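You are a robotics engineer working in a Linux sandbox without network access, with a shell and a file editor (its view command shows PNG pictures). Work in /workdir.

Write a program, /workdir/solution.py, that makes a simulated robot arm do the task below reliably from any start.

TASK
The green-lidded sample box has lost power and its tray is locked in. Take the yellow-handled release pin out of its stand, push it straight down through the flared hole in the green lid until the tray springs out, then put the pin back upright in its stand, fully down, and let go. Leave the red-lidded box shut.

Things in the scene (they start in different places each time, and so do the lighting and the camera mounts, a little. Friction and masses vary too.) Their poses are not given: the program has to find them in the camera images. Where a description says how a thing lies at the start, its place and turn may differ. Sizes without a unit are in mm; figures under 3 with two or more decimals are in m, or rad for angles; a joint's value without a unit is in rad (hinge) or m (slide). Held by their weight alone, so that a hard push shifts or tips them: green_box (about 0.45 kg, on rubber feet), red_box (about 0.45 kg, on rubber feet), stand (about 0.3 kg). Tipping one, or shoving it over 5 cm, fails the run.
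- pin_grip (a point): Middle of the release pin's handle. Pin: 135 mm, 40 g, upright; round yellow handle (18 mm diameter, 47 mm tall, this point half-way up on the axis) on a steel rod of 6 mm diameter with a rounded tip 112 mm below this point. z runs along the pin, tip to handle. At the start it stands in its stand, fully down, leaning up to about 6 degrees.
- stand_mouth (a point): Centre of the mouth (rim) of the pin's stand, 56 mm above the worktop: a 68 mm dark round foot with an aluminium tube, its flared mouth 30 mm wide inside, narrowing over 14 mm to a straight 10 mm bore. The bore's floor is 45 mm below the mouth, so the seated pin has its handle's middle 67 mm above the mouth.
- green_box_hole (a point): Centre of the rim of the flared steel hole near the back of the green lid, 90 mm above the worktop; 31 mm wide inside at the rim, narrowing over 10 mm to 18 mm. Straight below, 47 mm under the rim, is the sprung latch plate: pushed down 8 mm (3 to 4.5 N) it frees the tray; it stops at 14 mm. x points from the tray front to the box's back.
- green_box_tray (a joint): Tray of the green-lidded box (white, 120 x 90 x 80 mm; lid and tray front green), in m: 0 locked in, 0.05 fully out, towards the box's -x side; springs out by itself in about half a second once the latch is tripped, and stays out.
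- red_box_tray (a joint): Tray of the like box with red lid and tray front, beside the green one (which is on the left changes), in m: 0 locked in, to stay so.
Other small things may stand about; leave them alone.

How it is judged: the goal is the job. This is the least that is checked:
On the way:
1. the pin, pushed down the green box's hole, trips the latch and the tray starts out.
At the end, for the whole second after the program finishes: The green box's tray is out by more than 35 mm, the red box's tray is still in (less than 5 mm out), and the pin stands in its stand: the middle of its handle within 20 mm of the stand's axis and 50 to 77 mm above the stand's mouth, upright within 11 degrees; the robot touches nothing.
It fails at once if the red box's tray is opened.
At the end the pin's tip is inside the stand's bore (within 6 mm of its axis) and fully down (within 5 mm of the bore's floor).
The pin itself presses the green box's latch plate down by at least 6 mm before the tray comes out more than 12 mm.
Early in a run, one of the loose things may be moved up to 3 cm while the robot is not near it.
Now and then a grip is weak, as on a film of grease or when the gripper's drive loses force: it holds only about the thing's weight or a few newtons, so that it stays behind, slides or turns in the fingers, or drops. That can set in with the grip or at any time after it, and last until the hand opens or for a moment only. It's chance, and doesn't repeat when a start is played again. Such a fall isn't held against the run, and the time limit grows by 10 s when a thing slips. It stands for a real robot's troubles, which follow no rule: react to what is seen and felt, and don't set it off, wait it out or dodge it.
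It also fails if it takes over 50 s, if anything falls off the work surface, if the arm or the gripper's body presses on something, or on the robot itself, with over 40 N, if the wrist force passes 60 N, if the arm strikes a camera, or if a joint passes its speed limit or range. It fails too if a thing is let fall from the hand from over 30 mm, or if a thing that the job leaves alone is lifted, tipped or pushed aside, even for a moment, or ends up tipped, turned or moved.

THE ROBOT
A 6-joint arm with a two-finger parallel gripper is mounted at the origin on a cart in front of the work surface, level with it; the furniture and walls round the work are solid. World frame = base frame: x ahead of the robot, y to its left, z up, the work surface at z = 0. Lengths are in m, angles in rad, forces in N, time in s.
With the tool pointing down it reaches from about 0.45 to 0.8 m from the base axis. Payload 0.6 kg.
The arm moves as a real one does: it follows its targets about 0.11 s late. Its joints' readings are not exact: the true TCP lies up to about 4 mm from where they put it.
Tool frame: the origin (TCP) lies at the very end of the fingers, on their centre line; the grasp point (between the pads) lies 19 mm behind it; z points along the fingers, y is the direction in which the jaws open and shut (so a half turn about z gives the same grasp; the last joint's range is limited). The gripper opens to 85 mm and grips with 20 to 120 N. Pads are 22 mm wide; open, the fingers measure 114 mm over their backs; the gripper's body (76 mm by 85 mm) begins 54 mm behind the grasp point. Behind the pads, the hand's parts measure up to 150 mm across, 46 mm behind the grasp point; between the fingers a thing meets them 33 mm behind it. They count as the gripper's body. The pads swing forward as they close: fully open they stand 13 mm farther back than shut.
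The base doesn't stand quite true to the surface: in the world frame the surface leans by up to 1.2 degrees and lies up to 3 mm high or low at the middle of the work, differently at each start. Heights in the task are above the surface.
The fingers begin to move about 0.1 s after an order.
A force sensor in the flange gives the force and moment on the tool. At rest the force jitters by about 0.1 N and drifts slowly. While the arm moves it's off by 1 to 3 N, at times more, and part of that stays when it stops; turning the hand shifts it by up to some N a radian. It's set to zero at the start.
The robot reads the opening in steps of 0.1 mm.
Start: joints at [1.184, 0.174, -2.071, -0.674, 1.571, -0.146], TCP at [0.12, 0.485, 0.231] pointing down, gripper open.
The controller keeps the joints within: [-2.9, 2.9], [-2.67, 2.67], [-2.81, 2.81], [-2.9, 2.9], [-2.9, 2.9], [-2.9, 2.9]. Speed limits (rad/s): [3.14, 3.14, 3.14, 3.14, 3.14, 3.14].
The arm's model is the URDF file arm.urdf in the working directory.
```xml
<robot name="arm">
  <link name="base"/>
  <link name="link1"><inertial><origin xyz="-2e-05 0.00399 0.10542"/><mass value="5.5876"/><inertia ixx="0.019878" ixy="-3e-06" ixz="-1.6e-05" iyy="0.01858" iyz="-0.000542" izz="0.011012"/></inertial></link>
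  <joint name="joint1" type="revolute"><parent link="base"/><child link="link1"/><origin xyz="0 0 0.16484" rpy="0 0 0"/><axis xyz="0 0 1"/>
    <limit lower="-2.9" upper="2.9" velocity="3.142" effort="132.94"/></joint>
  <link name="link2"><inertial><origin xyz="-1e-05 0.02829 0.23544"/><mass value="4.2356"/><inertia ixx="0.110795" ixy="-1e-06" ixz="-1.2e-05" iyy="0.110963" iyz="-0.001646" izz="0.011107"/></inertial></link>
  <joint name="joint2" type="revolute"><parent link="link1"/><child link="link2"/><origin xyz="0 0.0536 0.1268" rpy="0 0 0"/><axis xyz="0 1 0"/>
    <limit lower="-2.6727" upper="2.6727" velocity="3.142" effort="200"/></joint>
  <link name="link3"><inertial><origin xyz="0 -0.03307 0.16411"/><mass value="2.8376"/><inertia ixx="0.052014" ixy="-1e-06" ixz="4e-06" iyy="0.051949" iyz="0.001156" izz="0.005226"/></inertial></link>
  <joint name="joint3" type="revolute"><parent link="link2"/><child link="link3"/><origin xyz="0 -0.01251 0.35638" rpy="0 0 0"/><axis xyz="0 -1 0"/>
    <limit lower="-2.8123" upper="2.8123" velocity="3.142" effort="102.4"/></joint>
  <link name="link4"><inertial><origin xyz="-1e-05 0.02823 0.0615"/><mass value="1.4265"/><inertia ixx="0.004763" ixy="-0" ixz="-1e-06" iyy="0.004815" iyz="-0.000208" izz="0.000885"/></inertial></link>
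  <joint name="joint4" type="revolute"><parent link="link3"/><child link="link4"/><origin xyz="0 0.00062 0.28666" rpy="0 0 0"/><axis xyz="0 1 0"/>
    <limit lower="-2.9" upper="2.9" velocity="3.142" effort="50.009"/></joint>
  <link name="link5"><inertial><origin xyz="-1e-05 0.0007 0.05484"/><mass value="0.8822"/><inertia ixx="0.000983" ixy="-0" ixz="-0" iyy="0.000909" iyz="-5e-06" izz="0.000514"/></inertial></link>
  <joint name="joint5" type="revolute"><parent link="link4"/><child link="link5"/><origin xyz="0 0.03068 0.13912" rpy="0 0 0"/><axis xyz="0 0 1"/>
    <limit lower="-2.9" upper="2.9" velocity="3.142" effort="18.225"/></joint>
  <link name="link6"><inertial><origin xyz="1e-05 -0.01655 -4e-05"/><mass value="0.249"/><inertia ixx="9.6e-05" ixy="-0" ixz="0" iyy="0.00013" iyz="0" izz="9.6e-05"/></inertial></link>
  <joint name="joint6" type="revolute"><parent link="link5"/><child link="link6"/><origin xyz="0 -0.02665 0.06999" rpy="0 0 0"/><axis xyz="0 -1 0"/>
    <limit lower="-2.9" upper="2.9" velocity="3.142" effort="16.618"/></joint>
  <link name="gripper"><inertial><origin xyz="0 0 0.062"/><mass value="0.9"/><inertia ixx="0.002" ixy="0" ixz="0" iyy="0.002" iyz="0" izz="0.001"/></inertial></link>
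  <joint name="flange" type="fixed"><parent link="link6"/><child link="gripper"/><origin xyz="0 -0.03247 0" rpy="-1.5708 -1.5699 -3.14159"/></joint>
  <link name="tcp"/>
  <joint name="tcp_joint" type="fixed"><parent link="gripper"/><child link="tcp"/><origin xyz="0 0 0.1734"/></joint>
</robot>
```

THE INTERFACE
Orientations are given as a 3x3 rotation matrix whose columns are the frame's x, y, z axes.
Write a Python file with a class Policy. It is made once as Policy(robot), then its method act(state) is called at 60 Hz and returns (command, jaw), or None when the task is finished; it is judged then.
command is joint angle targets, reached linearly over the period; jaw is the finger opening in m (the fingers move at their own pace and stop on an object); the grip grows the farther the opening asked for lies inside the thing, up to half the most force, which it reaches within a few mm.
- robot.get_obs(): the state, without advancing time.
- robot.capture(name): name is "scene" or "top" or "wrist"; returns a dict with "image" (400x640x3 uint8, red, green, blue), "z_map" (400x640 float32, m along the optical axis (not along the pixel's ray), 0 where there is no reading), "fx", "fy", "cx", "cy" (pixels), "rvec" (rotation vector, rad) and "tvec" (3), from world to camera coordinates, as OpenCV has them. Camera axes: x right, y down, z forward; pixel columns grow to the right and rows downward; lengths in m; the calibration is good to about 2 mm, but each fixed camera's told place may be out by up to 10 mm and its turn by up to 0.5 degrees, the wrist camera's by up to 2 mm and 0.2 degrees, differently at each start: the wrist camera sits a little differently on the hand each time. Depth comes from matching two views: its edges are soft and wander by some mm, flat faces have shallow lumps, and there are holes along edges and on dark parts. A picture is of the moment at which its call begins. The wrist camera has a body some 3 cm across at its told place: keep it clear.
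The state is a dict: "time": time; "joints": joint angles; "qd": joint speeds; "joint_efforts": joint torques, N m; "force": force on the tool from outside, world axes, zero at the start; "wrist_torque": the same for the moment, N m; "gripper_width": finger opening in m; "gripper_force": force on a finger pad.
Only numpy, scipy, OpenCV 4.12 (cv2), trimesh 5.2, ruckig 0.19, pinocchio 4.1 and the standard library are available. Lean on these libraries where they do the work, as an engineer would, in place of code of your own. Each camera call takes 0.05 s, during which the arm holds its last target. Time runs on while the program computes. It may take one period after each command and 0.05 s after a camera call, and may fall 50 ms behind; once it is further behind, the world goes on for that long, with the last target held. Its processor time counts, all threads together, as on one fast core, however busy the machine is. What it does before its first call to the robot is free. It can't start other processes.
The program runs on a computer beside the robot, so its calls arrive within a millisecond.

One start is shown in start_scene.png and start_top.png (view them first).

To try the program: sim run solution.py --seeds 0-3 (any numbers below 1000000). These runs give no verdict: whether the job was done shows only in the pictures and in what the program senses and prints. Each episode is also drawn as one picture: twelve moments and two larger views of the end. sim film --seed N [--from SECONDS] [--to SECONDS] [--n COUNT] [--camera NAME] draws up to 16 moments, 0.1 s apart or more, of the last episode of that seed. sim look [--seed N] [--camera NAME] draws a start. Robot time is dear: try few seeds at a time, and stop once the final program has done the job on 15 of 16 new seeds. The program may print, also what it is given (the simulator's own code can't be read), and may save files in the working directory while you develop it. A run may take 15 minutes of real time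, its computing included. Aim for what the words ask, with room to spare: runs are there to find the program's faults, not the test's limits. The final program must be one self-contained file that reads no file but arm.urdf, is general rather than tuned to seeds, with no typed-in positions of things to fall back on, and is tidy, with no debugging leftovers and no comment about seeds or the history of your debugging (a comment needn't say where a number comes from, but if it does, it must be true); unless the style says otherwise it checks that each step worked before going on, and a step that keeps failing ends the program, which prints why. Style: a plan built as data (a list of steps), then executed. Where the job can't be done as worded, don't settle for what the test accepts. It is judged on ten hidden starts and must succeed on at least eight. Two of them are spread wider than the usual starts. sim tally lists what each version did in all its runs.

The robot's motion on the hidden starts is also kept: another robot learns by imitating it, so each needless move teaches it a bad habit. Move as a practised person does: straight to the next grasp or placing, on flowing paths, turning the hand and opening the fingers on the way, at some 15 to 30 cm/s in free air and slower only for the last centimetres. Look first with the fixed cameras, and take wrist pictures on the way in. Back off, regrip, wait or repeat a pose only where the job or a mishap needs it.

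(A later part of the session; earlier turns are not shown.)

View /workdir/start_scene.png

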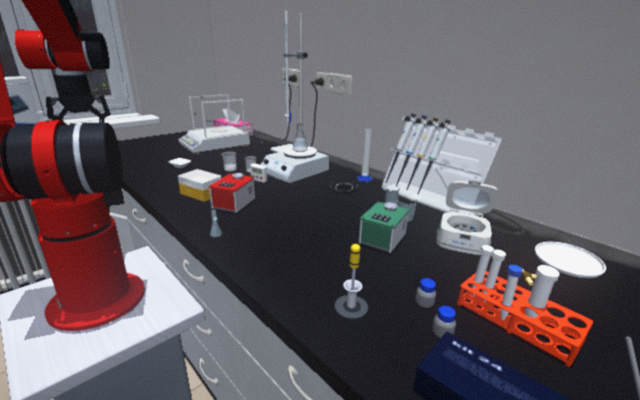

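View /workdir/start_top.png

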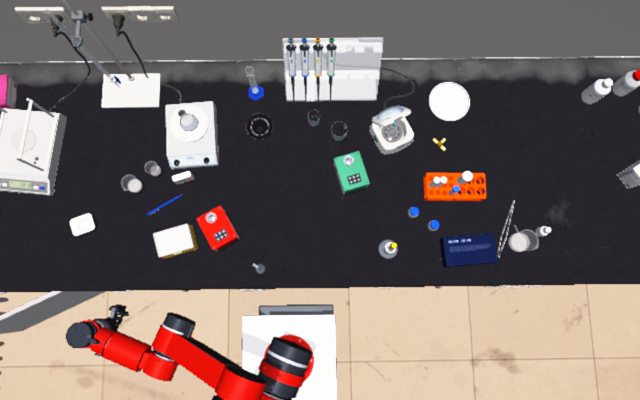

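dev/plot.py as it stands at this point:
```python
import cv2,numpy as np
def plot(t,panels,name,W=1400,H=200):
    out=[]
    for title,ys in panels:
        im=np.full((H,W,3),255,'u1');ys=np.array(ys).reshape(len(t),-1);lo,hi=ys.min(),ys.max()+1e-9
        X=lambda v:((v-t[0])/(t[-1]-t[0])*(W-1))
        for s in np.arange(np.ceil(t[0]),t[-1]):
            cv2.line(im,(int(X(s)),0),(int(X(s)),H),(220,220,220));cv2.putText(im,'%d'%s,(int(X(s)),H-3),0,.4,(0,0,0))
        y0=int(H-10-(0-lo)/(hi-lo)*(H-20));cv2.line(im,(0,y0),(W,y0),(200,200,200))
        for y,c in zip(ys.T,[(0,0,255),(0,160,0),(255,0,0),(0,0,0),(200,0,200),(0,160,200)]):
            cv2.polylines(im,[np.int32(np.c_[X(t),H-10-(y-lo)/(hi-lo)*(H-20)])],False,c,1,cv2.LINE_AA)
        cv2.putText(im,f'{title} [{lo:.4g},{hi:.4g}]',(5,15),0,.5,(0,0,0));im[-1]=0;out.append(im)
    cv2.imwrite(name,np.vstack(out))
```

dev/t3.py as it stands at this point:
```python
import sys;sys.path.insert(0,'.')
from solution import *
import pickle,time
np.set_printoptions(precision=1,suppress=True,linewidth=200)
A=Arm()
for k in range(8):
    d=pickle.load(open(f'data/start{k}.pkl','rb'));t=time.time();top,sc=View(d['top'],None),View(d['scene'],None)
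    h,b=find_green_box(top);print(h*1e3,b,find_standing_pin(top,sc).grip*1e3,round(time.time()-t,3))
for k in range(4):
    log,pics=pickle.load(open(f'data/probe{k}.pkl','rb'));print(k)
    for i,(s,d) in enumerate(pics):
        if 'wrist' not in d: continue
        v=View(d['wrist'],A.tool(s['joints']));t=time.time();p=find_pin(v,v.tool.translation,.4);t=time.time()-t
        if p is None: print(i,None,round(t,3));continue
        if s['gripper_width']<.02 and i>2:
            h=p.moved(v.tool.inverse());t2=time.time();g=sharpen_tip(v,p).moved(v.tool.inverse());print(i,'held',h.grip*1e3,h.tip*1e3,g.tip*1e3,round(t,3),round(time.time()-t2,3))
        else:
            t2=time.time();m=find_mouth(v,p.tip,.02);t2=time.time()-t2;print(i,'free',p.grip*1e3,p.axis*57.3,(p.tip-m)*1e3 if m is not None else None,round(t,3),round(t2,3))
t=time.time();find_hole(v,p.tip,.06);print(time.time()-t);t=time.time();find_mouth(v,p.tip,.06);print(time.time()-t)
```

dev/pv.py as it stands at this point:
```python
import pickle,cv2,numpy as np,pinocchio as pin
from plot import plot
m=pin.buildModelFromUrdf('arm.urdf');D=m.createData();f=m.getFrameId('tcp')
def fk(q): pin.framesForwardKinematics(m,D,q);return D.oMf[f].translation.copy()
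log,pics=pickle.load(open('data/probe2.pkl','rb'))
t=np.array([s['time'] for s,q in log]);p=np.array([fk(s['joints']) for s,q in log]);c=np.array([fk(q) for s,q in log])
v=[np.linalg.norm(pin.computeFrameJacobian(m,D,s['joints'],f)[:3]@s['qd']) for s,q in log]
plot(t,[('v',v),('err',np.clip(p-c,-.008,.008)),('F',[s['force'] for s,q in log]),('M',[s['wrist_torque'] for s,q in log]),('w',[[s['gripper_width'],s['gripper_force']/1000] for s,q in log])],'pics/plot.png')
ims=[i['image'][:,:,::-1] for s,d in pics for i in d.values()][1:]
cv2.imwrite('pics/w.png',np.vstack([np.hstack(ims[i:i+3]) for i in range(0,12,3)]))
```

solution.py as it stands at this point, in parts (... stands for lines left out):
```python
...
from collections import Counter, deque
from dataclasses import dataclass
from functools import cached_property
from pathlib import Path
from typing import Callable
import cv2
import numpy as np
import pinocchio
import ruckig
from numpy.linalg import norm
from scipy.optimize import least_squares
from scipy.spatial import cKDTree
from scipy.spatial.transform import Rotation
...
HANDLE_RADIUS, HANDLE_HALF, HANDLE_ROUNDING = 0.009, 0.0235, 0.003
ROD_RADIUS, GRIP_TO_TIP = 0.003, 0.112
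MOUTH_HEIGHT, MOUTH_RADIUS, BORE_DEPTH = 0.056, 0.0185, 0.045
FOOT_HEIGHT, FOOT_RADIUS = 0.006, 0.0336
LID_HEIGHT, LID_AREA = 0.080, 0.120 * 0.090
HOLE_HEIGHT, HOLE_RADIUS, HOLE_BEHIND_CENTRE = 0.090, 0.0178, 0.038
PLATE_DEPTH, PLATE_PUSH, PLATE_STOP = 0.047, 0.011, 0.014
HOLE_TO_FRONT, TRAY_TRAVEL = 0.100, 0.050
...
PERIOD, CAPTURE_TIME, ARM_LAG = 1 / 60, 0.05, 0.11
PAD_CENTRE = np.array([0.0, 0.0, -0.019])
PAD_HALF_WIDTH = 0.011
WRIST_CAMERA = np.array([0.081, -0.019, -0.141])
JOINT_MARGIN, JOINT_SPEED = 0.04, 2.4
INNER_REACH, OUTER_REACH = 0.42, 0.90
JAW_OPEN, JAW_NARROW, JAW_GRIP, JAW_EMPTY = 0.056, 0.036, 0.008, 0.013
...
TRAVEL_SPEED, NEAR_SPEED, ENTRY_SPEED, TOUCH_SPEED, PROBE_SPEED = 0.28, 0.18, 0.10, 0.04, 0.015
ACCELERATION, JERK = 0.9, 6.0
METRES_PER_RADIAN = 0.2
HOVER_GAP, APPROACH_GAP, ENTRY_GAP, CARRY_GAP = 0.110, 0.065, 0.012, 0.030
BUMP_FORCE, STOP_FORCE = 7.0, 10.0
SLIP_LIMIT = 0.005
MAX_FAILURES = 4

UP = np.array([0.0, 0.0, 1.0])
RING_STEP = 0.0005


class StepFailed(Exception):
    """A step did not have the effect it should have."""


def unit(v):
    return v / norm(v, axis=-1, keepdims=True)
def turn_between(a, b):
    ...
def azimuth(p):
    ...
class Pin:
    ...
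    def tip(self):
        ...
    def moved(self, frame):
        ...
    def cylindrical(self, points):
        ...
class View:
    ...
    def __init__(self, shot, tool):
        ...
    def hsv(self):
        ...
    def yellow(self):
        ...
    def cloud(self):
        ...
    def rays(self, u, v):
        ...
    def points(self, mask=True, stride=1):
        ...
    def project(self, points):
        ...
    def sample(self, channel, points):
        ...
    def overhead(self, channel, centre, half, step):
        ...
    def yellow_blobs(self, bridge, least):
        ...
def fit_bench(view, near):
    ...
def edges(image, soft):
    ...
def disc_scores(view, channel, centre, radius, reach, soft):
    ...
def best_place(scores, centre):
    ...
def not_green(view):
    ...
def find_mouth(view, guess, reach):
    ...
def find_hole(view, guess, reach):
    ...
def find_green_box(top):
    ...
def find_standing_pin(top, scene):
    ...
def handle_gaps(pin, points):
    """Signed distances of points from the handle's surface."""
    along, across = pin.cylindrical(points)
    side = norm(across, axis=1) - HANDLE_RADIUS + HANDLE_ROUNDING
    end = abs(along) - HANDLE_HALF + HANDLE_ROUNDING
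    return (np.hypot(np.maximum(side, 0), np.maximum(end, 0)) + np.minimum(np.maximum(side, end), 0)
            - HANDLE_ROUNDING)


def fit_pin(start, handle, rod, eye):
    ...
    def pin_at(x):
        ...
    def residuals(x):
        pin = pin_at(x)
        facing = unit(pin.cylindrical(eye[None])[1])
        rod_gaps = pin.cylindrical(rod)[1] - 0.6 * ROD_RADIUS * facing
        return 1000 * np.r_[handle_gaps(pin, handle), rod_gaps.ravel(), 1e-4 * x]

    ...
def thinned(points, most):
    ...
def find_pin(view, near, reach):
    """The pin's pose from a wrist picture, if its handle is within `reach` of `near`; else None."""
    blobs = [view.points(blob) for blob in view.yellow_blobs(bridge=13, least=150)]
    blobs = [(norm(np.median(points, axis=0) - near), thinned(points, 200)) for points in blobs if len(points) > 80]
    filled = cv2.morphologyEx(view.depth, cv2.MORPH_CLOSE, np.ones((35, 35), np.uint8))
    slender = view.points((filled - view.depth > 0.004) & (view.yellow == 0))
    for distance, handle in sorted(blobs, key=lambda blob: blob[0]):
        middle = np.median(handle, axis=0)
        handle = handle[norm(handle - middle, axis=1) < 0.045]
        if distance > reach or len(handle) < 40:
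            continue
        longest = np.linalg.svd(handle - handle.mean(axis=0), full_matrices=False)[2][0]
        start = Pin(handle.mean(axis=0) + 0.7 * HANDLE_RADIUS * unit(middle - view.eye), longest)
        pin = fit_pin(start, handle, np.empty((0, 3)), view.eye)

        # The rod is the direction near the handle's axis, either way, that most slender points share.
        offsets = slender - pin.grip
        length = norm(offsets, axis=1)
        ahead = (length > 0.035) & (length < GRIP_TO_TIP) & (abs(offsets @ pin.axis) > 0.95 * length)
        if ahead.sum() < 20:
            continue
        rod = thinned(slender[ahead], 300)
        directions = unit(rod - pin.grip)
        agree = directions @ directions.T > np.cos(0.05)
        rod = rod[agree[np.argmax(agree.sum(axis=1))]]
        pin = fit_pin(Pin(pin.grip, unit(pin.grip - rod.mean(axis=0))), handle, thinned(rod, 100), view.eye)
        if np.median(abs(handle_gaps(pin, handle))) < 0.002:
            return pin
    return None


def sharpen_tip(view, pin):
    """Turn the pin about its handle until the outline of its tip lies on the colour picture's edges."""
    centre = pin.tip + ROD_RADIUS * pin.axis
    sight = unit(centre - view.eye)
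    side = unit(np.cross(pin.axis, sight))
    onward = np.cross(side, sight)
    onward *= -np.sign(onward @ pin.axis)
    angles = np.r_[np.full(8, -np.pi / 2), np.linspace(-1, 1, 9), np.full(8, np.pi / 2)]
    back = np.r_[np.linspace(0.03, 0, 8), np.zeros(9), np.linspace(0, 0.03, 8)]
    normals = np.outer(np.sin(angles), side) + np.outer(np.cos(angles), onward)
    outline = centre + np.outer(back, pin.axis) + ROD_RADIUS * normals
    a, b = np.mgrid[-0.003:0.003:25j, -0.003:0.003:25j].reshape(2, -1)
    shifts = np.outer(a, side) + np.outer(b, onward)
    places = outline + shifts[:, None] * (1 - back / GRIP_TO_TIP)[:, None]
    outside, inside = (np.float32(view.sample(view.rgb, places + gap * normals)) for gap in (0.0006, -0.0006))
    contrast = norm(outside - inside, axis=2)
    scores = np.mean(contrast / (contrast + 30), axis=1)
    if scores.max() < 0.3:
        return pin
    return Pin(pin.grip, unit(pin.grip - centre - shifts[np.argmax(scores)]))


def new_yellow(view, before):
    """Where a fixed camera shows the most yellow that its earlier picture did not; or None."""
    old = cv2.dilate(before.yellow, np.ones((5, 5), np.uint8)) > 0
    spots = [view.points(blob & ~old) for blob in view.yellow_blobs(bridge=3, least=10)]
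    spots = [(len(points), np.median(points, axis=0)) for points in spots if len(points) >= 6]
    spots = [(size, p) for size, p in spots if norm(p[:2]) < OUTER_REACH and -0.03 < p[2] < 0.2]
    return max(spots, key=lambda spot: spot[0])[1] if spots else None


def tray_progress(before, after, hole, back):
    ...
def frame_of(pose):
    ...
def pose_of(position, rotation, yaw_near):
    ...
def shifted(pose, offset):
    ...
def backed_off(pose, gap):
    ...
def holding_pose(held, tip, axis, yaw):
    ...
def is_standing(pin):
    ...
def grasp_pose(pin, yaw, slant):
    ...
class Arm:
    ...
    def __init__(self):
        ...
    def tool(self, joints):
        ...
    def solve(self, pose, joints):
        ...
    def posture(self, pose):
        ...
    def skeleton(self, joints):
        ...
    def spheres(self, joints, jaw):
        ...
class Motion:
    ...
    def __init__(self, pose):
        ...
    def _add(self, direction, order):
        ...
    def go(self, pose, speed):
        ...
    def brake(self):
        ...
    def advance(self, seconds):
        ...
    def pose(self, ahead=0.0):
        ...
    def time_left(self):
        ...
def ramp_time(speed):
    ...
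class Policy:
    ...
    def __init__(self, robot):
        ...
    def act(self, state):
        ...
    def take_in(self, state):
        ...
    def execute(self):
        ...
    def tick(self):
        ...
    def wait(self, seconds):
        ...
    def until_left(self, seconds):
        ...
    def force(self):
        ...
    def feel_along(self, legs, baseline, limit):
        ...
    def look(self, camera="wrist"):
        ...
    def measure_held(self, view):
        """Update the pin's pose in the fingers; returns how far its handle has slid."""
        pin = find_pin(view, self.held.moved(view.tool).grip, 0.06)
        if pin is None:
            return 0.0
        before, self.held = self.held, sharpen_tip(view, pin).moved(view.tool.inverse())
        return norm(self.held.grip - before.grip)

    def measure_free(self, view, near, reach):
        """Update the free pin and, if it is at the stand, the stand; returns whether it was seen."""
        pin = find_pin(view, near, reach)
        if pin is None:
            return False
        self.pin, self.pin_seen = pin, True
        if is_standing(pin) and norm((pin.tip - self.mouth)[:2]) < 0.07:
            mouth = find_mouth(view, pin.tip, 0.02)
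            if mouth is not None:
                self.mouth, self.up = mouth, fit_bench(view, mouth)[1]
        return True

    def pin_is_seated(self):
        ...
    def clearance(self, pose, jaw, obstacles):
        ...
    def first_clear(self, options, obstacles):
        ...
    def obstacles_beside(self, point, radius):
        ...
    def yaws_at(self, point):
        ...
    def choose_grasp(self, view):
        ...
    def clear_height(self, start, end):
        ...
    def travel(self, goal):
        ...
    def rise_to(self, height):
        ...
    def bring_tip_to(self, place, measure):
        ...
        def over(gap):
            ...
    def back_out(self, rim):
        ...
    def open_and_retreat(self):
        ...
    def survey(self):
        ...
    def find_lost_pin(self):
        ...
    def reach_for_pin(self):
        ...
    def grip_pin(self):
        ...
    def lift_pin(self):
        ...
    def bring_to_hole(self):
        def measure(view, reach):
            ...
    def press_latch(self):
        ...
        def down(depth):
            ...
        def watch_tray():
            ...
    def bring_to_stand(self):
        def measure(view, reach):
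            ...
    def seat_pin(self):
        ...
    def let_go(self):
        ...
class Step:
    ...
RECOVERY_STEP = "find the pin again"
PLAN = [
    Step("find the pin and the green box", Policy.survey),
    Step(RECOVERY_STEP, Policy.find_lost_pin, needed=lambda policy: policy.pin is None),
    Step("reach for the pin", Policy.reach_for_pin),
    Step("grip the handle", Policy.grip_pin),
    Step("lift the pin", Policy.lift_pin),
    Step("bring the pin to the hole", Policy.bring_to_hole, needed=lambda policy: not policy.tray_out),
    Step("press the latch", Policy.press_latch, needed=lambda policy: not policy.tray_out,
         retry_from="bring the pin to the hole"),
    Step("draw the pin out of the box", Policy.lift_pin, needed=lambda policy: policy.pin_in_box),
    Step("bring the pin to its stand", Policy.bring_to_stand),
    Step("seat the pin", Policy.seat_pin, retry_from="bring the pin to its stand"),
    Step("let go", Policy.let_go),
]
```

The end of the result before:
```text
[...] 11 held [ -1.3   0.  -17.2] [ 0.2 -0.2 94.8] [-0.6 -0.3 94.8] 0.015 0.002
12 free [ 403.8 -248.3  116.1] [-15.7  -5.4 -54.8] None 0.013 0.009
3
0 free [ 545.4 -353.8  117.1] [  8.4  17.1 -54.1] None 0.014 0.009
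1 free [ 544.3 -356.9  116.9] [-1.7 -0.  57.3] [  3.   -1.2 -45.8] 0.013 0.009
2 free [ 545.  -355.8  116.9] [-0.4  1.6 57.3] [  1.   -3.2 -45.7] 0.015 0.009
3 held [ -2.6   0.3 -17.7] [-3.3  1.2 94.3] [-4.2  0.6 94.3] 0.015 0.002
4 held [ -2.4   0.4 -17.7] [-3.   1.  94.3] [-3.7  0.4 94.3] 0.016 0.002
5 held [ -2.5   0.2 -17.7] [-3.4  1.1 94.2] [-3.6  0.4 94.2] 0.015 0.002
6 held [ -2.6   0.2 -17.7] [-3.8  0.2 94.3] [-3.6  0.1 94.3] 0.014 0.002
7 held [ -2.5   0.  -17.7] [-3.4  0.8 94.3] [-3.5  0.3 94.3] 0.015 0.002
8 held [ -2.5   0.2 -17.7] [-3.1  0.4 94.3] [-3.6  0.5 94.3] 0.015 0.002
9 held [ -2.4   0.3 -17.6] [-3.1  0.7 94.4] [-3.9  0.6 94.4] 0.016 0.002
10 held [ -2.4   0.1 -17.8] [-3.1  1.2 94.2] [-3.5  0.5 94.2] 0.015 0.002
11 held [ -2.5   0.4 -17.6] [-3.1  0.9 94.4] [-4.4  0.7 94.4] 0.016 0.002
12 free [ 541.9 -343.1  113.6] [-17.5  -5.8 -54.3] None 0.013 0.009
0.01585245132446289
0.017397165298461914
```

```bash
cd /workdir; python - <<'E'
import re
s=open('solution.py').read()
a=s.index('def sharpen_tip');b=s.index('def new_yellow');s=s[:a]+s[b:]
s=s.replace("sharpen_tip(view, pin).moved","pin.moved").replace("0.6 * ROD_RADIUS * facing","0.75 * ROD_RADIUS * facing")
s=s.replace("""(view.yellow == 0))
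""","""(view.yellow == 0))
    slender = slender[(slender - view.tool.translation) @ view.tool.rotation[:, 2] > 0.005]
""")
s=s.replace("""    end = abs(along) - HANDLE_HALF + HANDLE_ROUNDING
""","""    end = abs(along) - (HANDLE_HALF - DEPTH_BLUR) + HANDLE_ROUNDING
""").replace("RING_STEP = 0.0005\n","RING_STEP = 0.0005\nDEPTH_BLUR = 0.001  # how much of the handle's end the depth picture rounds away\n")
s=s.replace("""                self.mouth, self.up = mouth, fit_bench(view, mouth)[1]
""","""                self.mouth, self.up = mouth, fit_bench(view, mouth)[1]
                if self.pin_is_seated():
                    self.pin = Pin(pin.grip, unit(pin.grip - mouth + BORE_DEPTH * self.up))
""")
open('solution.py','w').write(s)
E
sed -i 's/g=sharpen_tip(v,p).moved(v.tool.inverse());/g=h;/' dev/t3.py; OMP_NUM_THREADS=1 python dev/t3.py | grep free
cat > dev/rec.py <<'E'

import pickle, os, time as _time
_Base = Policy
class Policy(_Base):
    def __init__(s, robot):
        s.log=[]; s.pics=[]; s.cpu=0
        class R:
            get_obs=staticmethod(robot.get_obs)
            @staticmethod
            def capture(n):
                c=robot.capture(n); s.pics.append((s.state,{n:c})); return c
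        super().__init__(R)
        for st in PLAN:
            def wrap(p, f=st.action, n=st.name):
                h=p.held
                print(f"{p.state['time']:.2f} {n}", '' if h is None else (np.round(h.grip*1e3,1),np.round(h.tip*1e3,1)))
                yield from f(p)
            st.action=wrap
    def act(s, st):
        t=_time.process_time()
        try: out=super().act(st)
        except Exception:
            import traceback; print(traceback.format_exc()); out=None
        s.cpu=max(s.cpu,_time.process_time()-t)
        if out is None:
            name='data/run_%d_%d.pkl'%(_time.time()%100000,os.getpid()+int(abs(s.log[5][0]['force'][0])*1e4))
            pickle.dump((s.log,s.pics),open(name,'wb')); print(name,'cpu',round(s.cpu,3)); return None
        s.log.append((st,out[0].copy()))
        return s.tamper(out)
    def tamper(s,out): return out
E
cat solution.py dev/rec.py > dev/run.py; sim run dev/run.py --seeds 0-1
```

```text
3 free [ 546.5 -265.9  121.2] [-0.4 -0.6 57.3] [  0.3  -0.2 -46.3] 0.015 0.011
4 free [ 546.3 -265.2  123.1] [ 0.5 -0.5 57.3] [ -1.6  -0.6 -44.6] 0.018 0.012
5 free [ 546.2 -264.6  121.9] [ 1.3  0.9 57.3] [ -3.1  -2.6 -45.8] 0.019 0.012
6 free [ 546.3 -265.3  122.8] [-0.8 -0.8 57.3] [  1.4  -0.1 -45. ] 0.017 0.012
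7 free [ 547.  -265.3  123.1] [-1.2 -0.1 57.3] [  2.4  -1.1 -44.8] 0.018 0.011
2 free [ 519.1 -185.4  102.9] [ 9.1  3.9 56.4] [-19.1 -10.  -65.3] 0.019 0.011
3 free [ 520.7 -184.1  122.9] [ 0.5  0.3 57.3] [ -0.1  -1.  -46.6] 0.016 0.01
4 free [ 520.1 -184.2  123.1] [-0.9 -0.1 57.3] [  1.9   0.  -46.4] 0.014 0.01
5 free [ 520.2 -183.9  122.7] [-1.3  0.6 57.3] [  3.4  -0.9 -46.8] 0.015 0.009
6 free [ 520.5 -184.2  121.9] [ 0.4 -0.1 57.3] [ -0.6   0.6 -47.5] 0.014 0.01
7 free [ 520.6 -184.6  123.3] [-0.  -0.4 57.3] [  0.9   0.6 -45.9] 0.014 0.01
8 free [ 521.3 -184.6  123. ] [ 1.4 -1.5 57.3] [ -1.6   2.5 -46.5] 0.015 0.011
9 free [ 521.9 -184.6  123.1] [-1.  -1.3 57.3] [  3.4   2.  -46.4] 0.016 0.009
10 free [ 521.4 -184.   122.8] [ 0.3 -1.1 57.3] [  0.3   2.  -46.8] 0.017 0.009
0 free [ 405.1 -261.   118.1] [-2.4  0.1 57.3] [  3.   -0.5 -45.3] 0.019 0.012
1 free [ 405.2 -261.7  117.6] [-2.3 -0.  57.3] [  2.5  -0.5 -45.4] 0.018 0.012
2 free [ 406.1 -260.7  117.6] [-1.2  1.7 57.3] [  1.5  -3.  -45.3] 0.018 0.011
12 free [ 404.3 -248.4  117.1] [-0.4  7.6 56.8] [ -1.   -2.5 -45.2] 0.017 0.011
0 free [ 543.8 -356.5  117.7] [-0.7 -1.4 57.3] [  0.5   1.8 -44.9] 0.016 0.01
1 free [ 544.2 -356.8  117.8] [-0.9 -0.5 57.3] [  1.5  -0.2 -44.9] 0.016 0.01
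2 free [ 544.9 -355.8  117.9] [ 0.6  0.4 57.3] [ -0.5  -1.2 -44.8] 0.017 0.009
12 free [ 542.1 -343.2  115.6] [-1.1  7.2 56.8] [  1.5  -2.7 -46.1] 0.015 0.01
seed 0: ran (15.37 s)
  peaks (forces smoothed over 0.04 s; joint_speed as a share of its limit): {'wrist_N': 7.7, 'joint_speed': 0.25}
  printed:
    0.00 find the pin and the green box 
    0.13 reach for the pin 
    4.80 grip the handle 
    5.18 lift the pin (array([ -0.2,  -0.1, -18.5]), array([-0.3, -0.1, 93.5]))
    5.62 bring the pin to the hole (array([  0.3,   0.5, -18.9]), array([ 0.5,  0.5, 93.1]))
    7.53 press the latch (array([  0.4,   0.8, -19. ]), array([ 0.4,  0.4, 93. ]))
    9.48 draw the pin out of the box (array([  1.4,   2.9, -20.9]), array([11.9, 23.8, 88.6]))
    9.92 bring the pin to its stand (array([  0.2,   0.9, -20.7]), array([-2.6,  1.1, 91.2]))
    11.95 seat the pin (array([  0.4,   0.5, -20.7]), array([-2.3,  1.1, 91.2]))
    13.02 let go (array([  0.4,   0.5, -20.7]), array([-2.3,  1.1, 91.2]))
    Done after 14.1 s: the tray is out and the pin is in its stand.
    data/run_14997_5175.pkl cpu 0.057
seed 1: ran (14.38 s, 0.07 s of it while the program computed)
  peaks (forces smoothed over 0.04 s; joint_speed as a share of its limit): {'wrist_N': 11.98, 'joint_speed': 0.29}
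  printed:
    0.00 find the pin and the green box 
    0.13 reach for the pin 
    4.43 grip the handle 
    4.82 lift the pin (array([ -0.2,  -0.1, -18.6]), array([-0.3, -0.1, 93.4]))
    5.25 bring the pin to the hole (array([  0.1,  -1.5, -19.3]), array([ 1.2, -0.8, 92.7]))
    6.42 press the latch (array([  0.1,  -1.6, -19. ]), array([ 0.5, -1.1, 93. ]))
    9.30 draw the pin out of the box (array([ -0. ,  -1.3, -19.3]), array([ 0.8, -2. , 92.7]))
    9.73 bring the pin to its stand (array([ -0.1,  -1.6, -19.2]), array([ 0.3, -0.9, 92.8]))
    10.90 seat the pin (array([  0. ,  -1.5, -19.2]), array([ 0.2, -0.8, 92.8]))
    11.97 let go (array([  0. ,  -1.5, -19.2]), array([ 0.2, -0.8, 92.8]))
    Done after 13.0 s: the tray is out and the pin is in its stand.
    data/run_14995_2136.pkl cpu 0.054
seed 0 drawn, picture: /workdir/pics/film_14_0.png
seed 1 drawn, picture: /workdir/pics/film_14_1.png
2 run
```

```bash
cd /workdir; cat > dev/pv.py <<'E'
import pickle,cv2,numpy as np,pinocchio as pin,sys
from plot import plot
m=pin.buildModelFromUrdf('arm.urdf');D=m.createData();f=m.getFrameId('tcp')
def fk(q): pin.framesForwardKinematics(m,D,q);return D.oMf[f].translation.copy()
log,pics=pickle.load(open(sys.argv[1],'rb'))
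t=np.array([s['time'] for s,q in log]);p=np.array([fk(s['joints']) for s,q in log]);c=np.array([fk(q) for s,q in log])
v=[np.linalg.norm(pin.computeFrameJacobian(m,D,s['joints'],f)[:3]@s['qd']) for s,q in log]
plot(t,[('v',v),('z',p[:,2]),('xy',p[:,:2]),('F',[s['force'] for s,q in log]),('w',[[s['gripper_width'],s['gripper_force']/1000] for s,q in log])],'pics/plot.png',H=160)
ims=[]
lo,hi=(float(sys.argv[2]),float(sys.argv[3])) if len(sys.argv)>2 else (1,99)
for s,d in pics:
    if lo<s['time']<hi:
      for i in d.values():
        im=cv2.resize(i['image'][:,:,::-1],(480,300),interpolation=cv2.INTER_AREA);cv2.putText(im,'%.2f'%s['time'],(5,20),0,.7,(0,255,255),2);ims.append(im)
ims=ims[:20]
while len(ims)%4: ims.append(ims[0]*0)
cv2.imwrite('pics/w.png',np.vstack([np.hstack(ims[i:i+4]) for i in range(0,len(ims),4)]))
E
python dev/pv.py data/run_14997_5175.pkl
```

View /workdir/pics/plot.png

View /workdir/pics/w.png

View /workdir/pics/film_14_1.png

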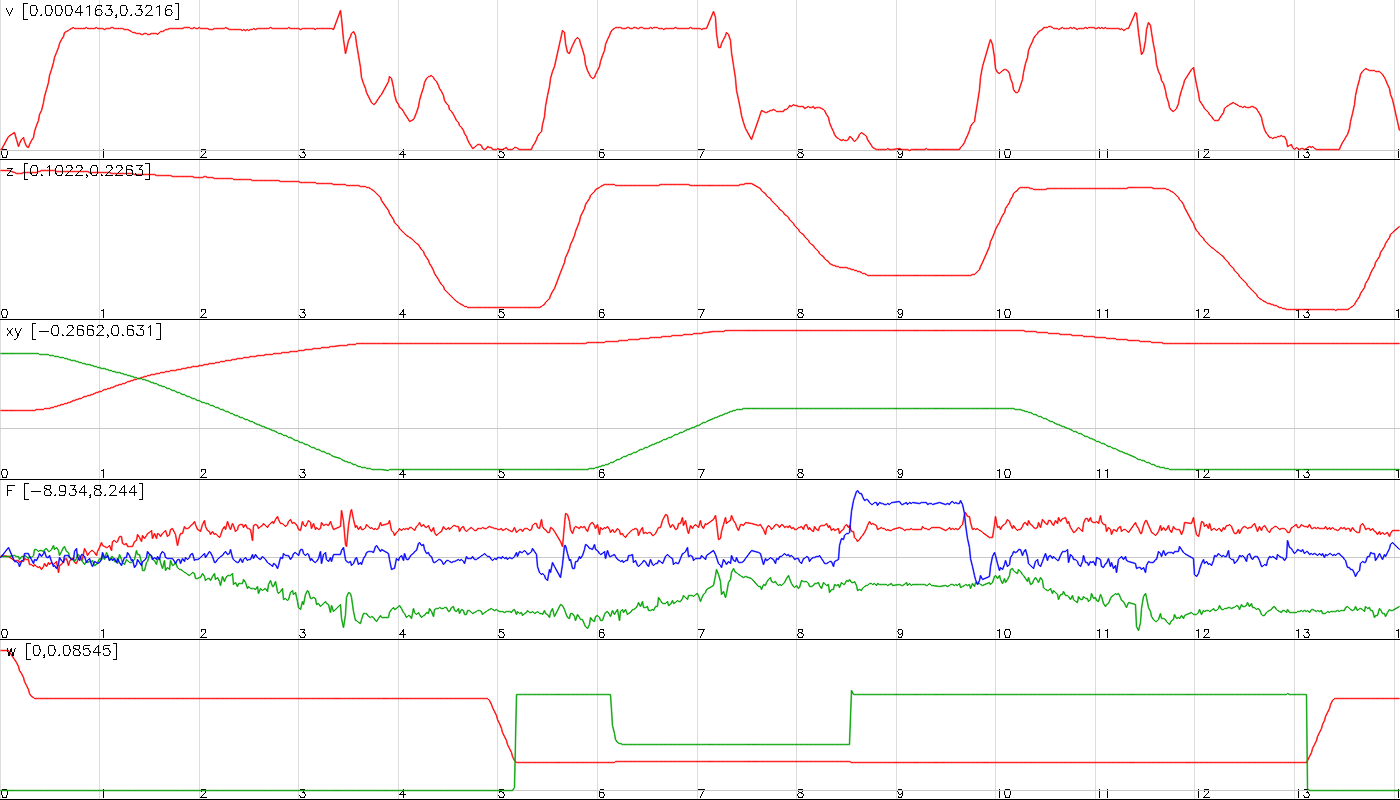

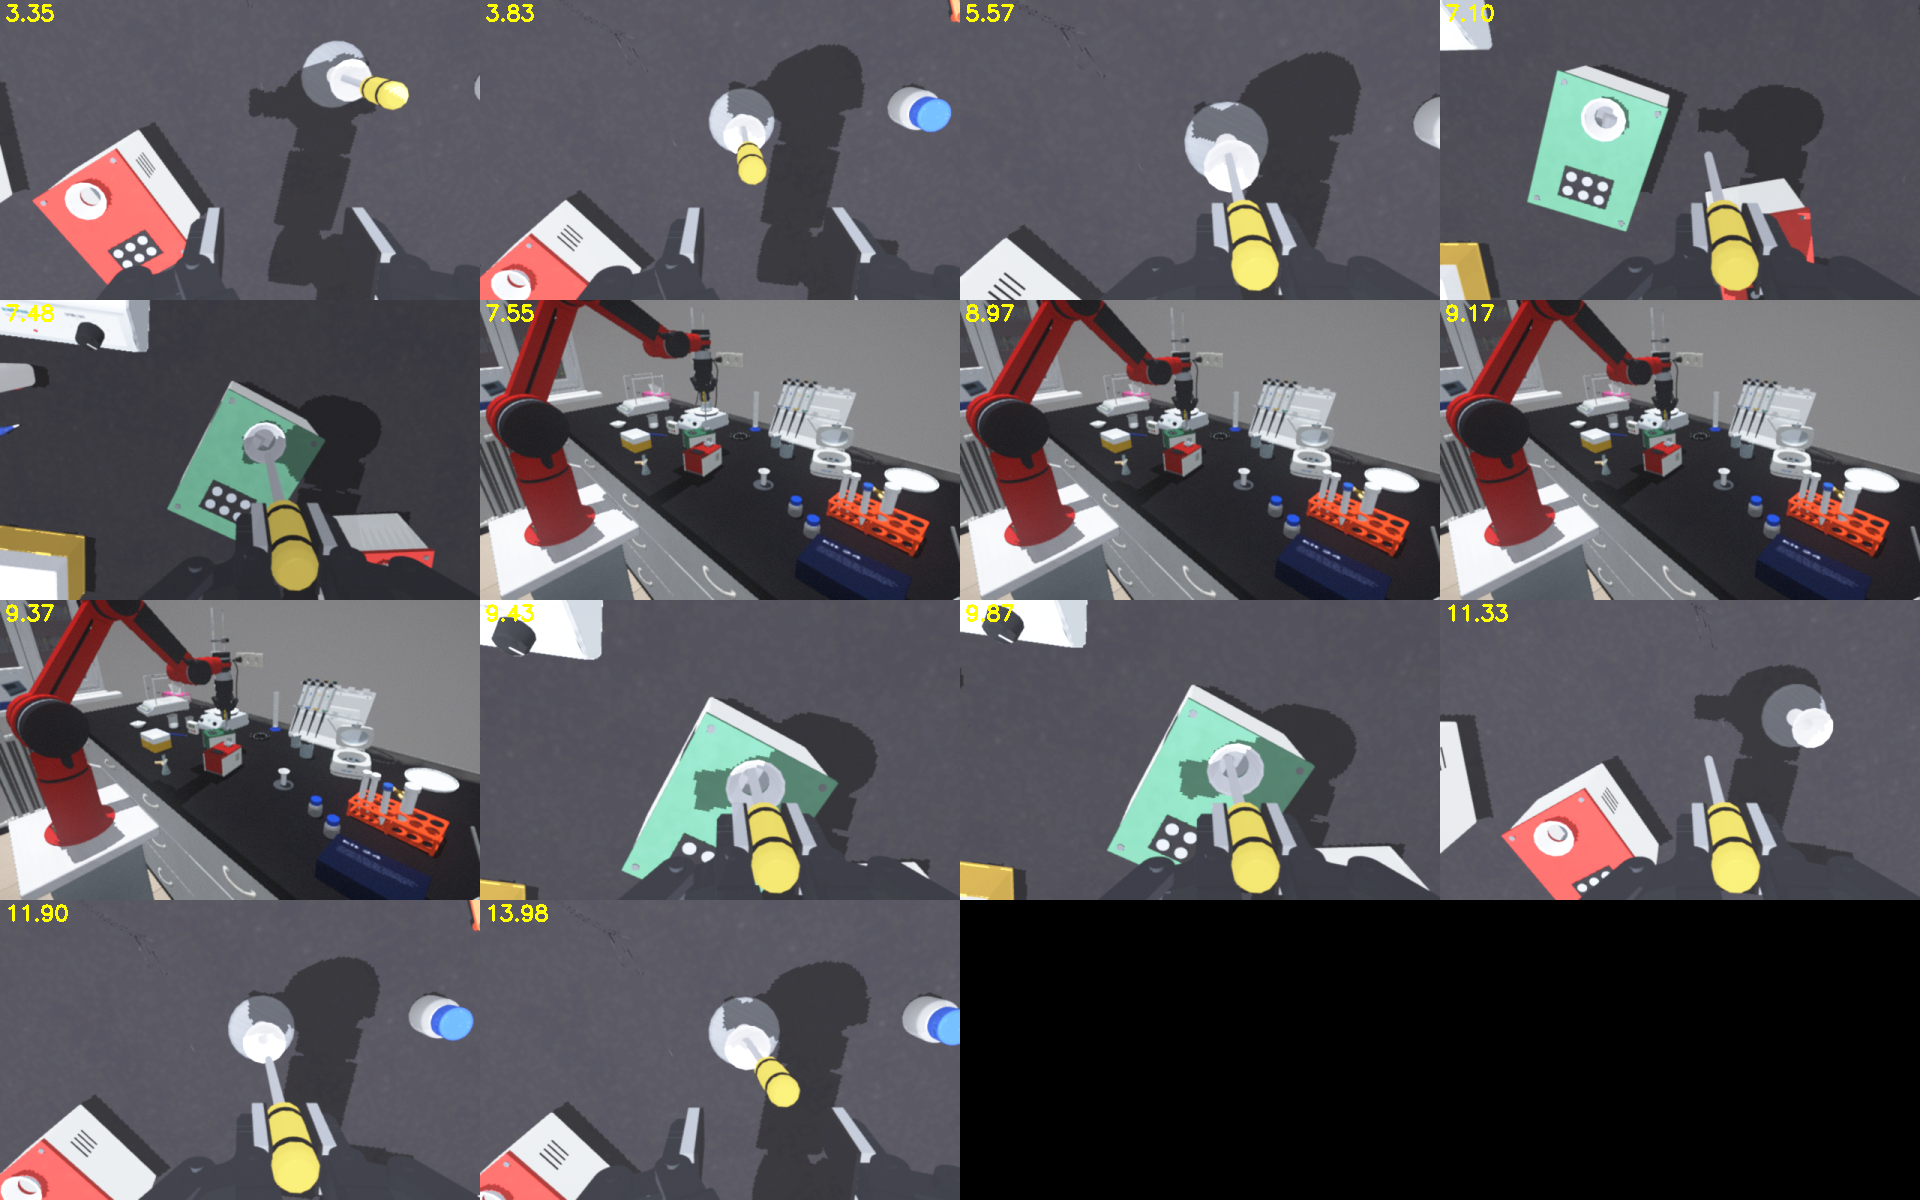

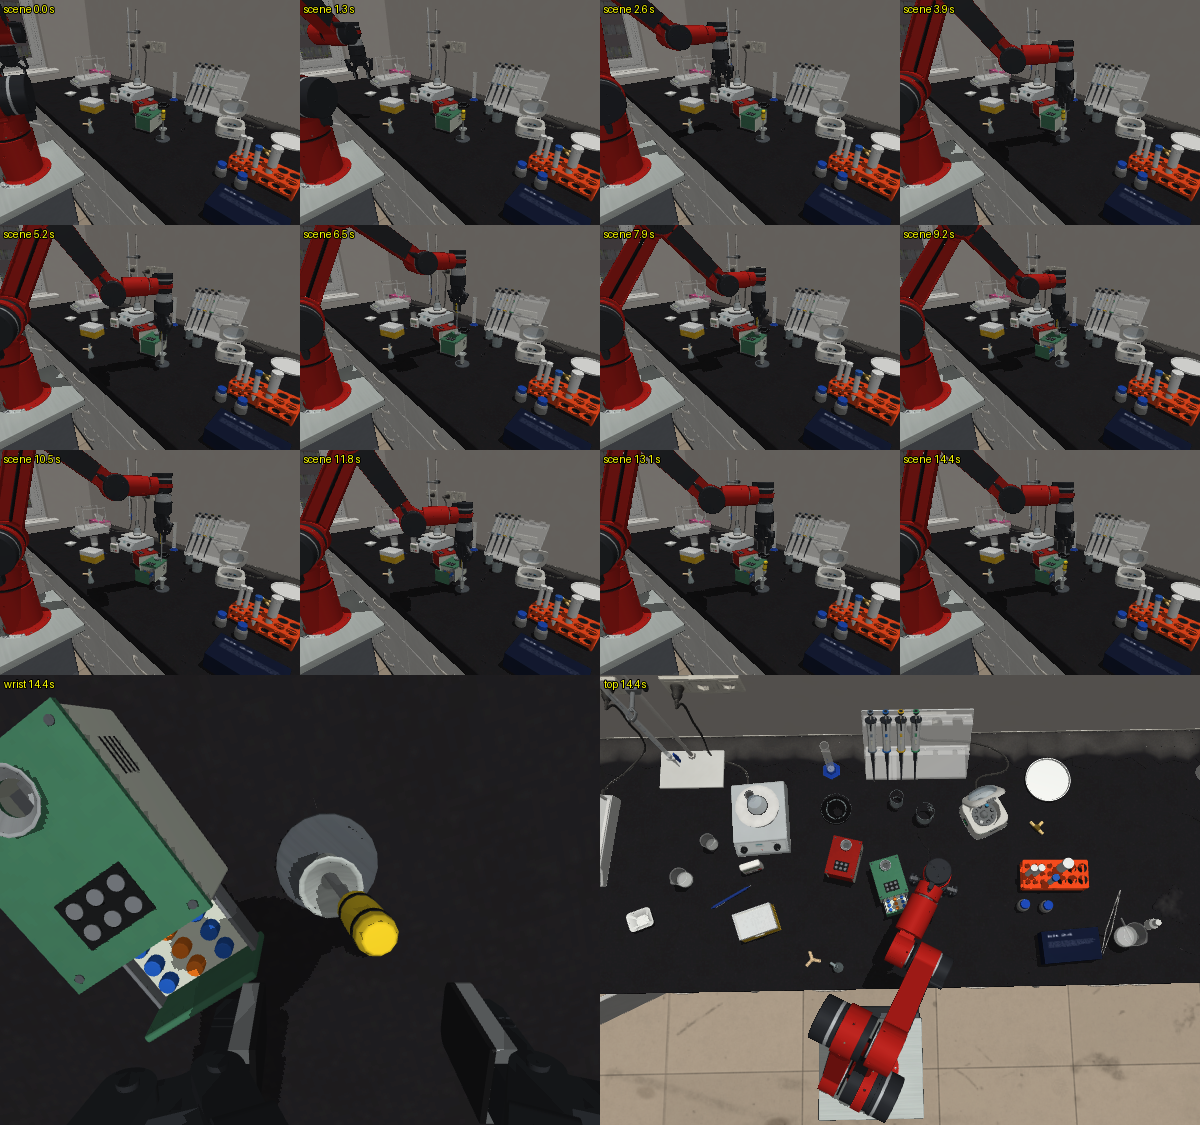

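```bash
cd /workdir; cat > dev/t4.py <<'E'
import sys;sys.path.insert(0,'.')
from solution import *
import pickle,time
np.set_printoptions(precision=1,suppress=True,linewidth=200)
A=Arm();rows=[]
for f in sys.argv[1:]:
    log,pics=pickle.load(open(f,'rb'));V=[(s['time'],n,View(c,A.tool(s['joints']))) for s,d in pics for n,c in d.items()]
    hole,back=find_green_box(V[0][2]);before=None;row=[]
    for t,n,v in V[4:]:
        if n=='wrist' and before is None:
            h=find_hole(v,hole,.06) if norm(v.tool.translation-hole)<.22 else None
            if h is not None: hole=h
        if n=='scene':
            if before is None: before=v;t0=t
            print(round(t,2),tray_progress(before,v,hole,back))
            u=v.project(hole-.1*back-[0,0,.04])[0];row.append(cv2.resize(cv2.getRectSubPix(v.rgb,(80,80),tuple(u)),None,fx=3,fy=3));t1=t
    rows.append(np.hstack((row+[row[0]*0]*7)[:7]))
    for s,q in log[::3]:
        if t0+.6<s['time']<t1: print('  ',round(s['time'],2),round((hole[2]-.047-A.tool(s['joints']).translation[2]+.093)*1e3,1),s['force'],round(s['gripper_force']))
cv2.imwrite('pics/z0.png',np.vstack(rows)[...,::-1])
E
python dev/t4.py data/run_*
```

View /workdir/pics/z0.png

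```text
6.43 0.0
7.85 0.0
8.05 0.0
8.25 0.0
9.18 0.9962075434869274
   7.05 -18.8 [-3.5  0.1 -0.7] 58
   7.1 -13.8 [-4.4  0.4 -0. ] 58
   7.15 -9.0 [-4.1  1.  -0.3] 58
   7.2 -4.8 [-4.5  0.2 -0.9] 58
   7.25 -1.9 [-4.6  0.2 -0.9] 58
   7.3 -0.3 [-4.3 -0.  -0.7] 58
   7.35 0.9 [-4.5 -0.1  0.2] 58
   7.4 2.4 [-5.   0.4  4.9] 59
   7.45 2.6 [-5.9  0.8  7.2] 59
   7.5 3.4 [-5.8  0.8  9. ] 59
   7.55 5.1 [-5.   0.3  7.8] 59
   7.6 6.7 [-3.9  0.5  6.9] 59
   7.65 7.3 [-3.7  0.1  6.7] 59
   7.7 7.3 [-3.9  0.2  7. ] 59
   7.75 7.3 [-4.1  0.1  7.2] 59
   7.8 7.3 [-4.2  0.4  7.4] 59
   7.85 7.3 [-4.2  0.5  7.1] 59
   7.95 7.3 [-4.1  0.3  7. ] 59
   8.0 7.3 [-4.1  0.5  7.2] 59
   8.05 7.4 [-4.1  0.6  7.1] 59
   8.15 7.3 [-4.2  0.4  7.2] 59
   8.2 7.4 [-4.   0.5  7. ] 59
   8.25 7.3 [-4.1  0.2  7. ] 59
   8.35 7.3 [-4.1  0.3  7.1] 59
   8.4 7.3 [-4.   0.4  7.1] 59
   8.45 7.4 [-4.4  0.6  7.6] 59
   8.5 7.7 [-4.4  0.5  7.9] 59
   8.55 8.5 [-4.6  0.7  7.6] 59
   8.6 9.4 [-4.5  0.8  6.6] 59
   8.65 10.4 [-4.   0.4  5.7] 59
   8.7 11.7 [-3.3  0.1  3.7] 59
   8.75 13.0 [-3.   0.2  4.1] 59
   8.8 14.1 [-3.2  0.2  4.1] 59
   8.85 15.2 [-3.3  0.   4.6] 59
   8.9 16.3 [-3.2  0.   4.7] 59
   8.95 16.8 [-3.9  0.3  7. ] 59
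   9.0 17.0 [-5.   0.5  9.7] 59
   9.05 17.2 [-5.7  0.8 11.4] 60
   9.1 17.3 [-6.1  0.7 12.6] 60
   9.15 17.0 [-5.1  0.4  9.3] 60
7.55 0.0
8.97 0.6558012632037121
9.17 0.0
9.37 1.1481676707120367
   8.2 -15.5 [ 3.4 -3.3  0. ] 28
   8.25 -10.6 [ 3.8 -3.8 -0.1] 28
   8.3 -6.1 [ 4.1 -3.5 -0.8] 28
   8.35 -2.7 [ 3.2 -4.  -0.5] 28
   8.4 -0.7 [ 3.5 -3.5 -0.4] 28
   8.45 0.2 [ 3.3 -3.1  2.2] 28
   8.5 0.7 [ 4.1 -2.9  2.9] 28
   8.55 2.0 [ 3.1 -3.2  5.6] 61
   8.6 3.1 [ 2.2 -3.5  8. ] 58
   8.65 4.6 [ 2.5 -4.1  7.8] 58
   8.7 6.5 [ 3.5 -3.5  7.1] 58
   8.75 7.6 [ 4.  -3.2  6.4] 58
   8.8 7.7 [ 3.8 -3.4  6.7] 58
   8.85 7.7 [ 3.6 -3.3  6.6] 58
   8.9 7.7 [ 3.3 -3.3  6.5] 58
   8.95 7.7 [ 3.3 -3.2  6.7] 58
   9.05 7.7 [ 3.5 -3.5  6.5] 58
   9.1 7.7 [ 3.4 -3.1  6.6] 58
   9.15 7.7 [ 3.5 -3.5  6.6] 58
   9.25 7.7 [ 3.4 -3.3  6.8] 58
   9.3 7.7 [ 3.5 -3.5  6.7] 58
   9.35 7.7 [ 3.6 -3.5  6.6] 58
```

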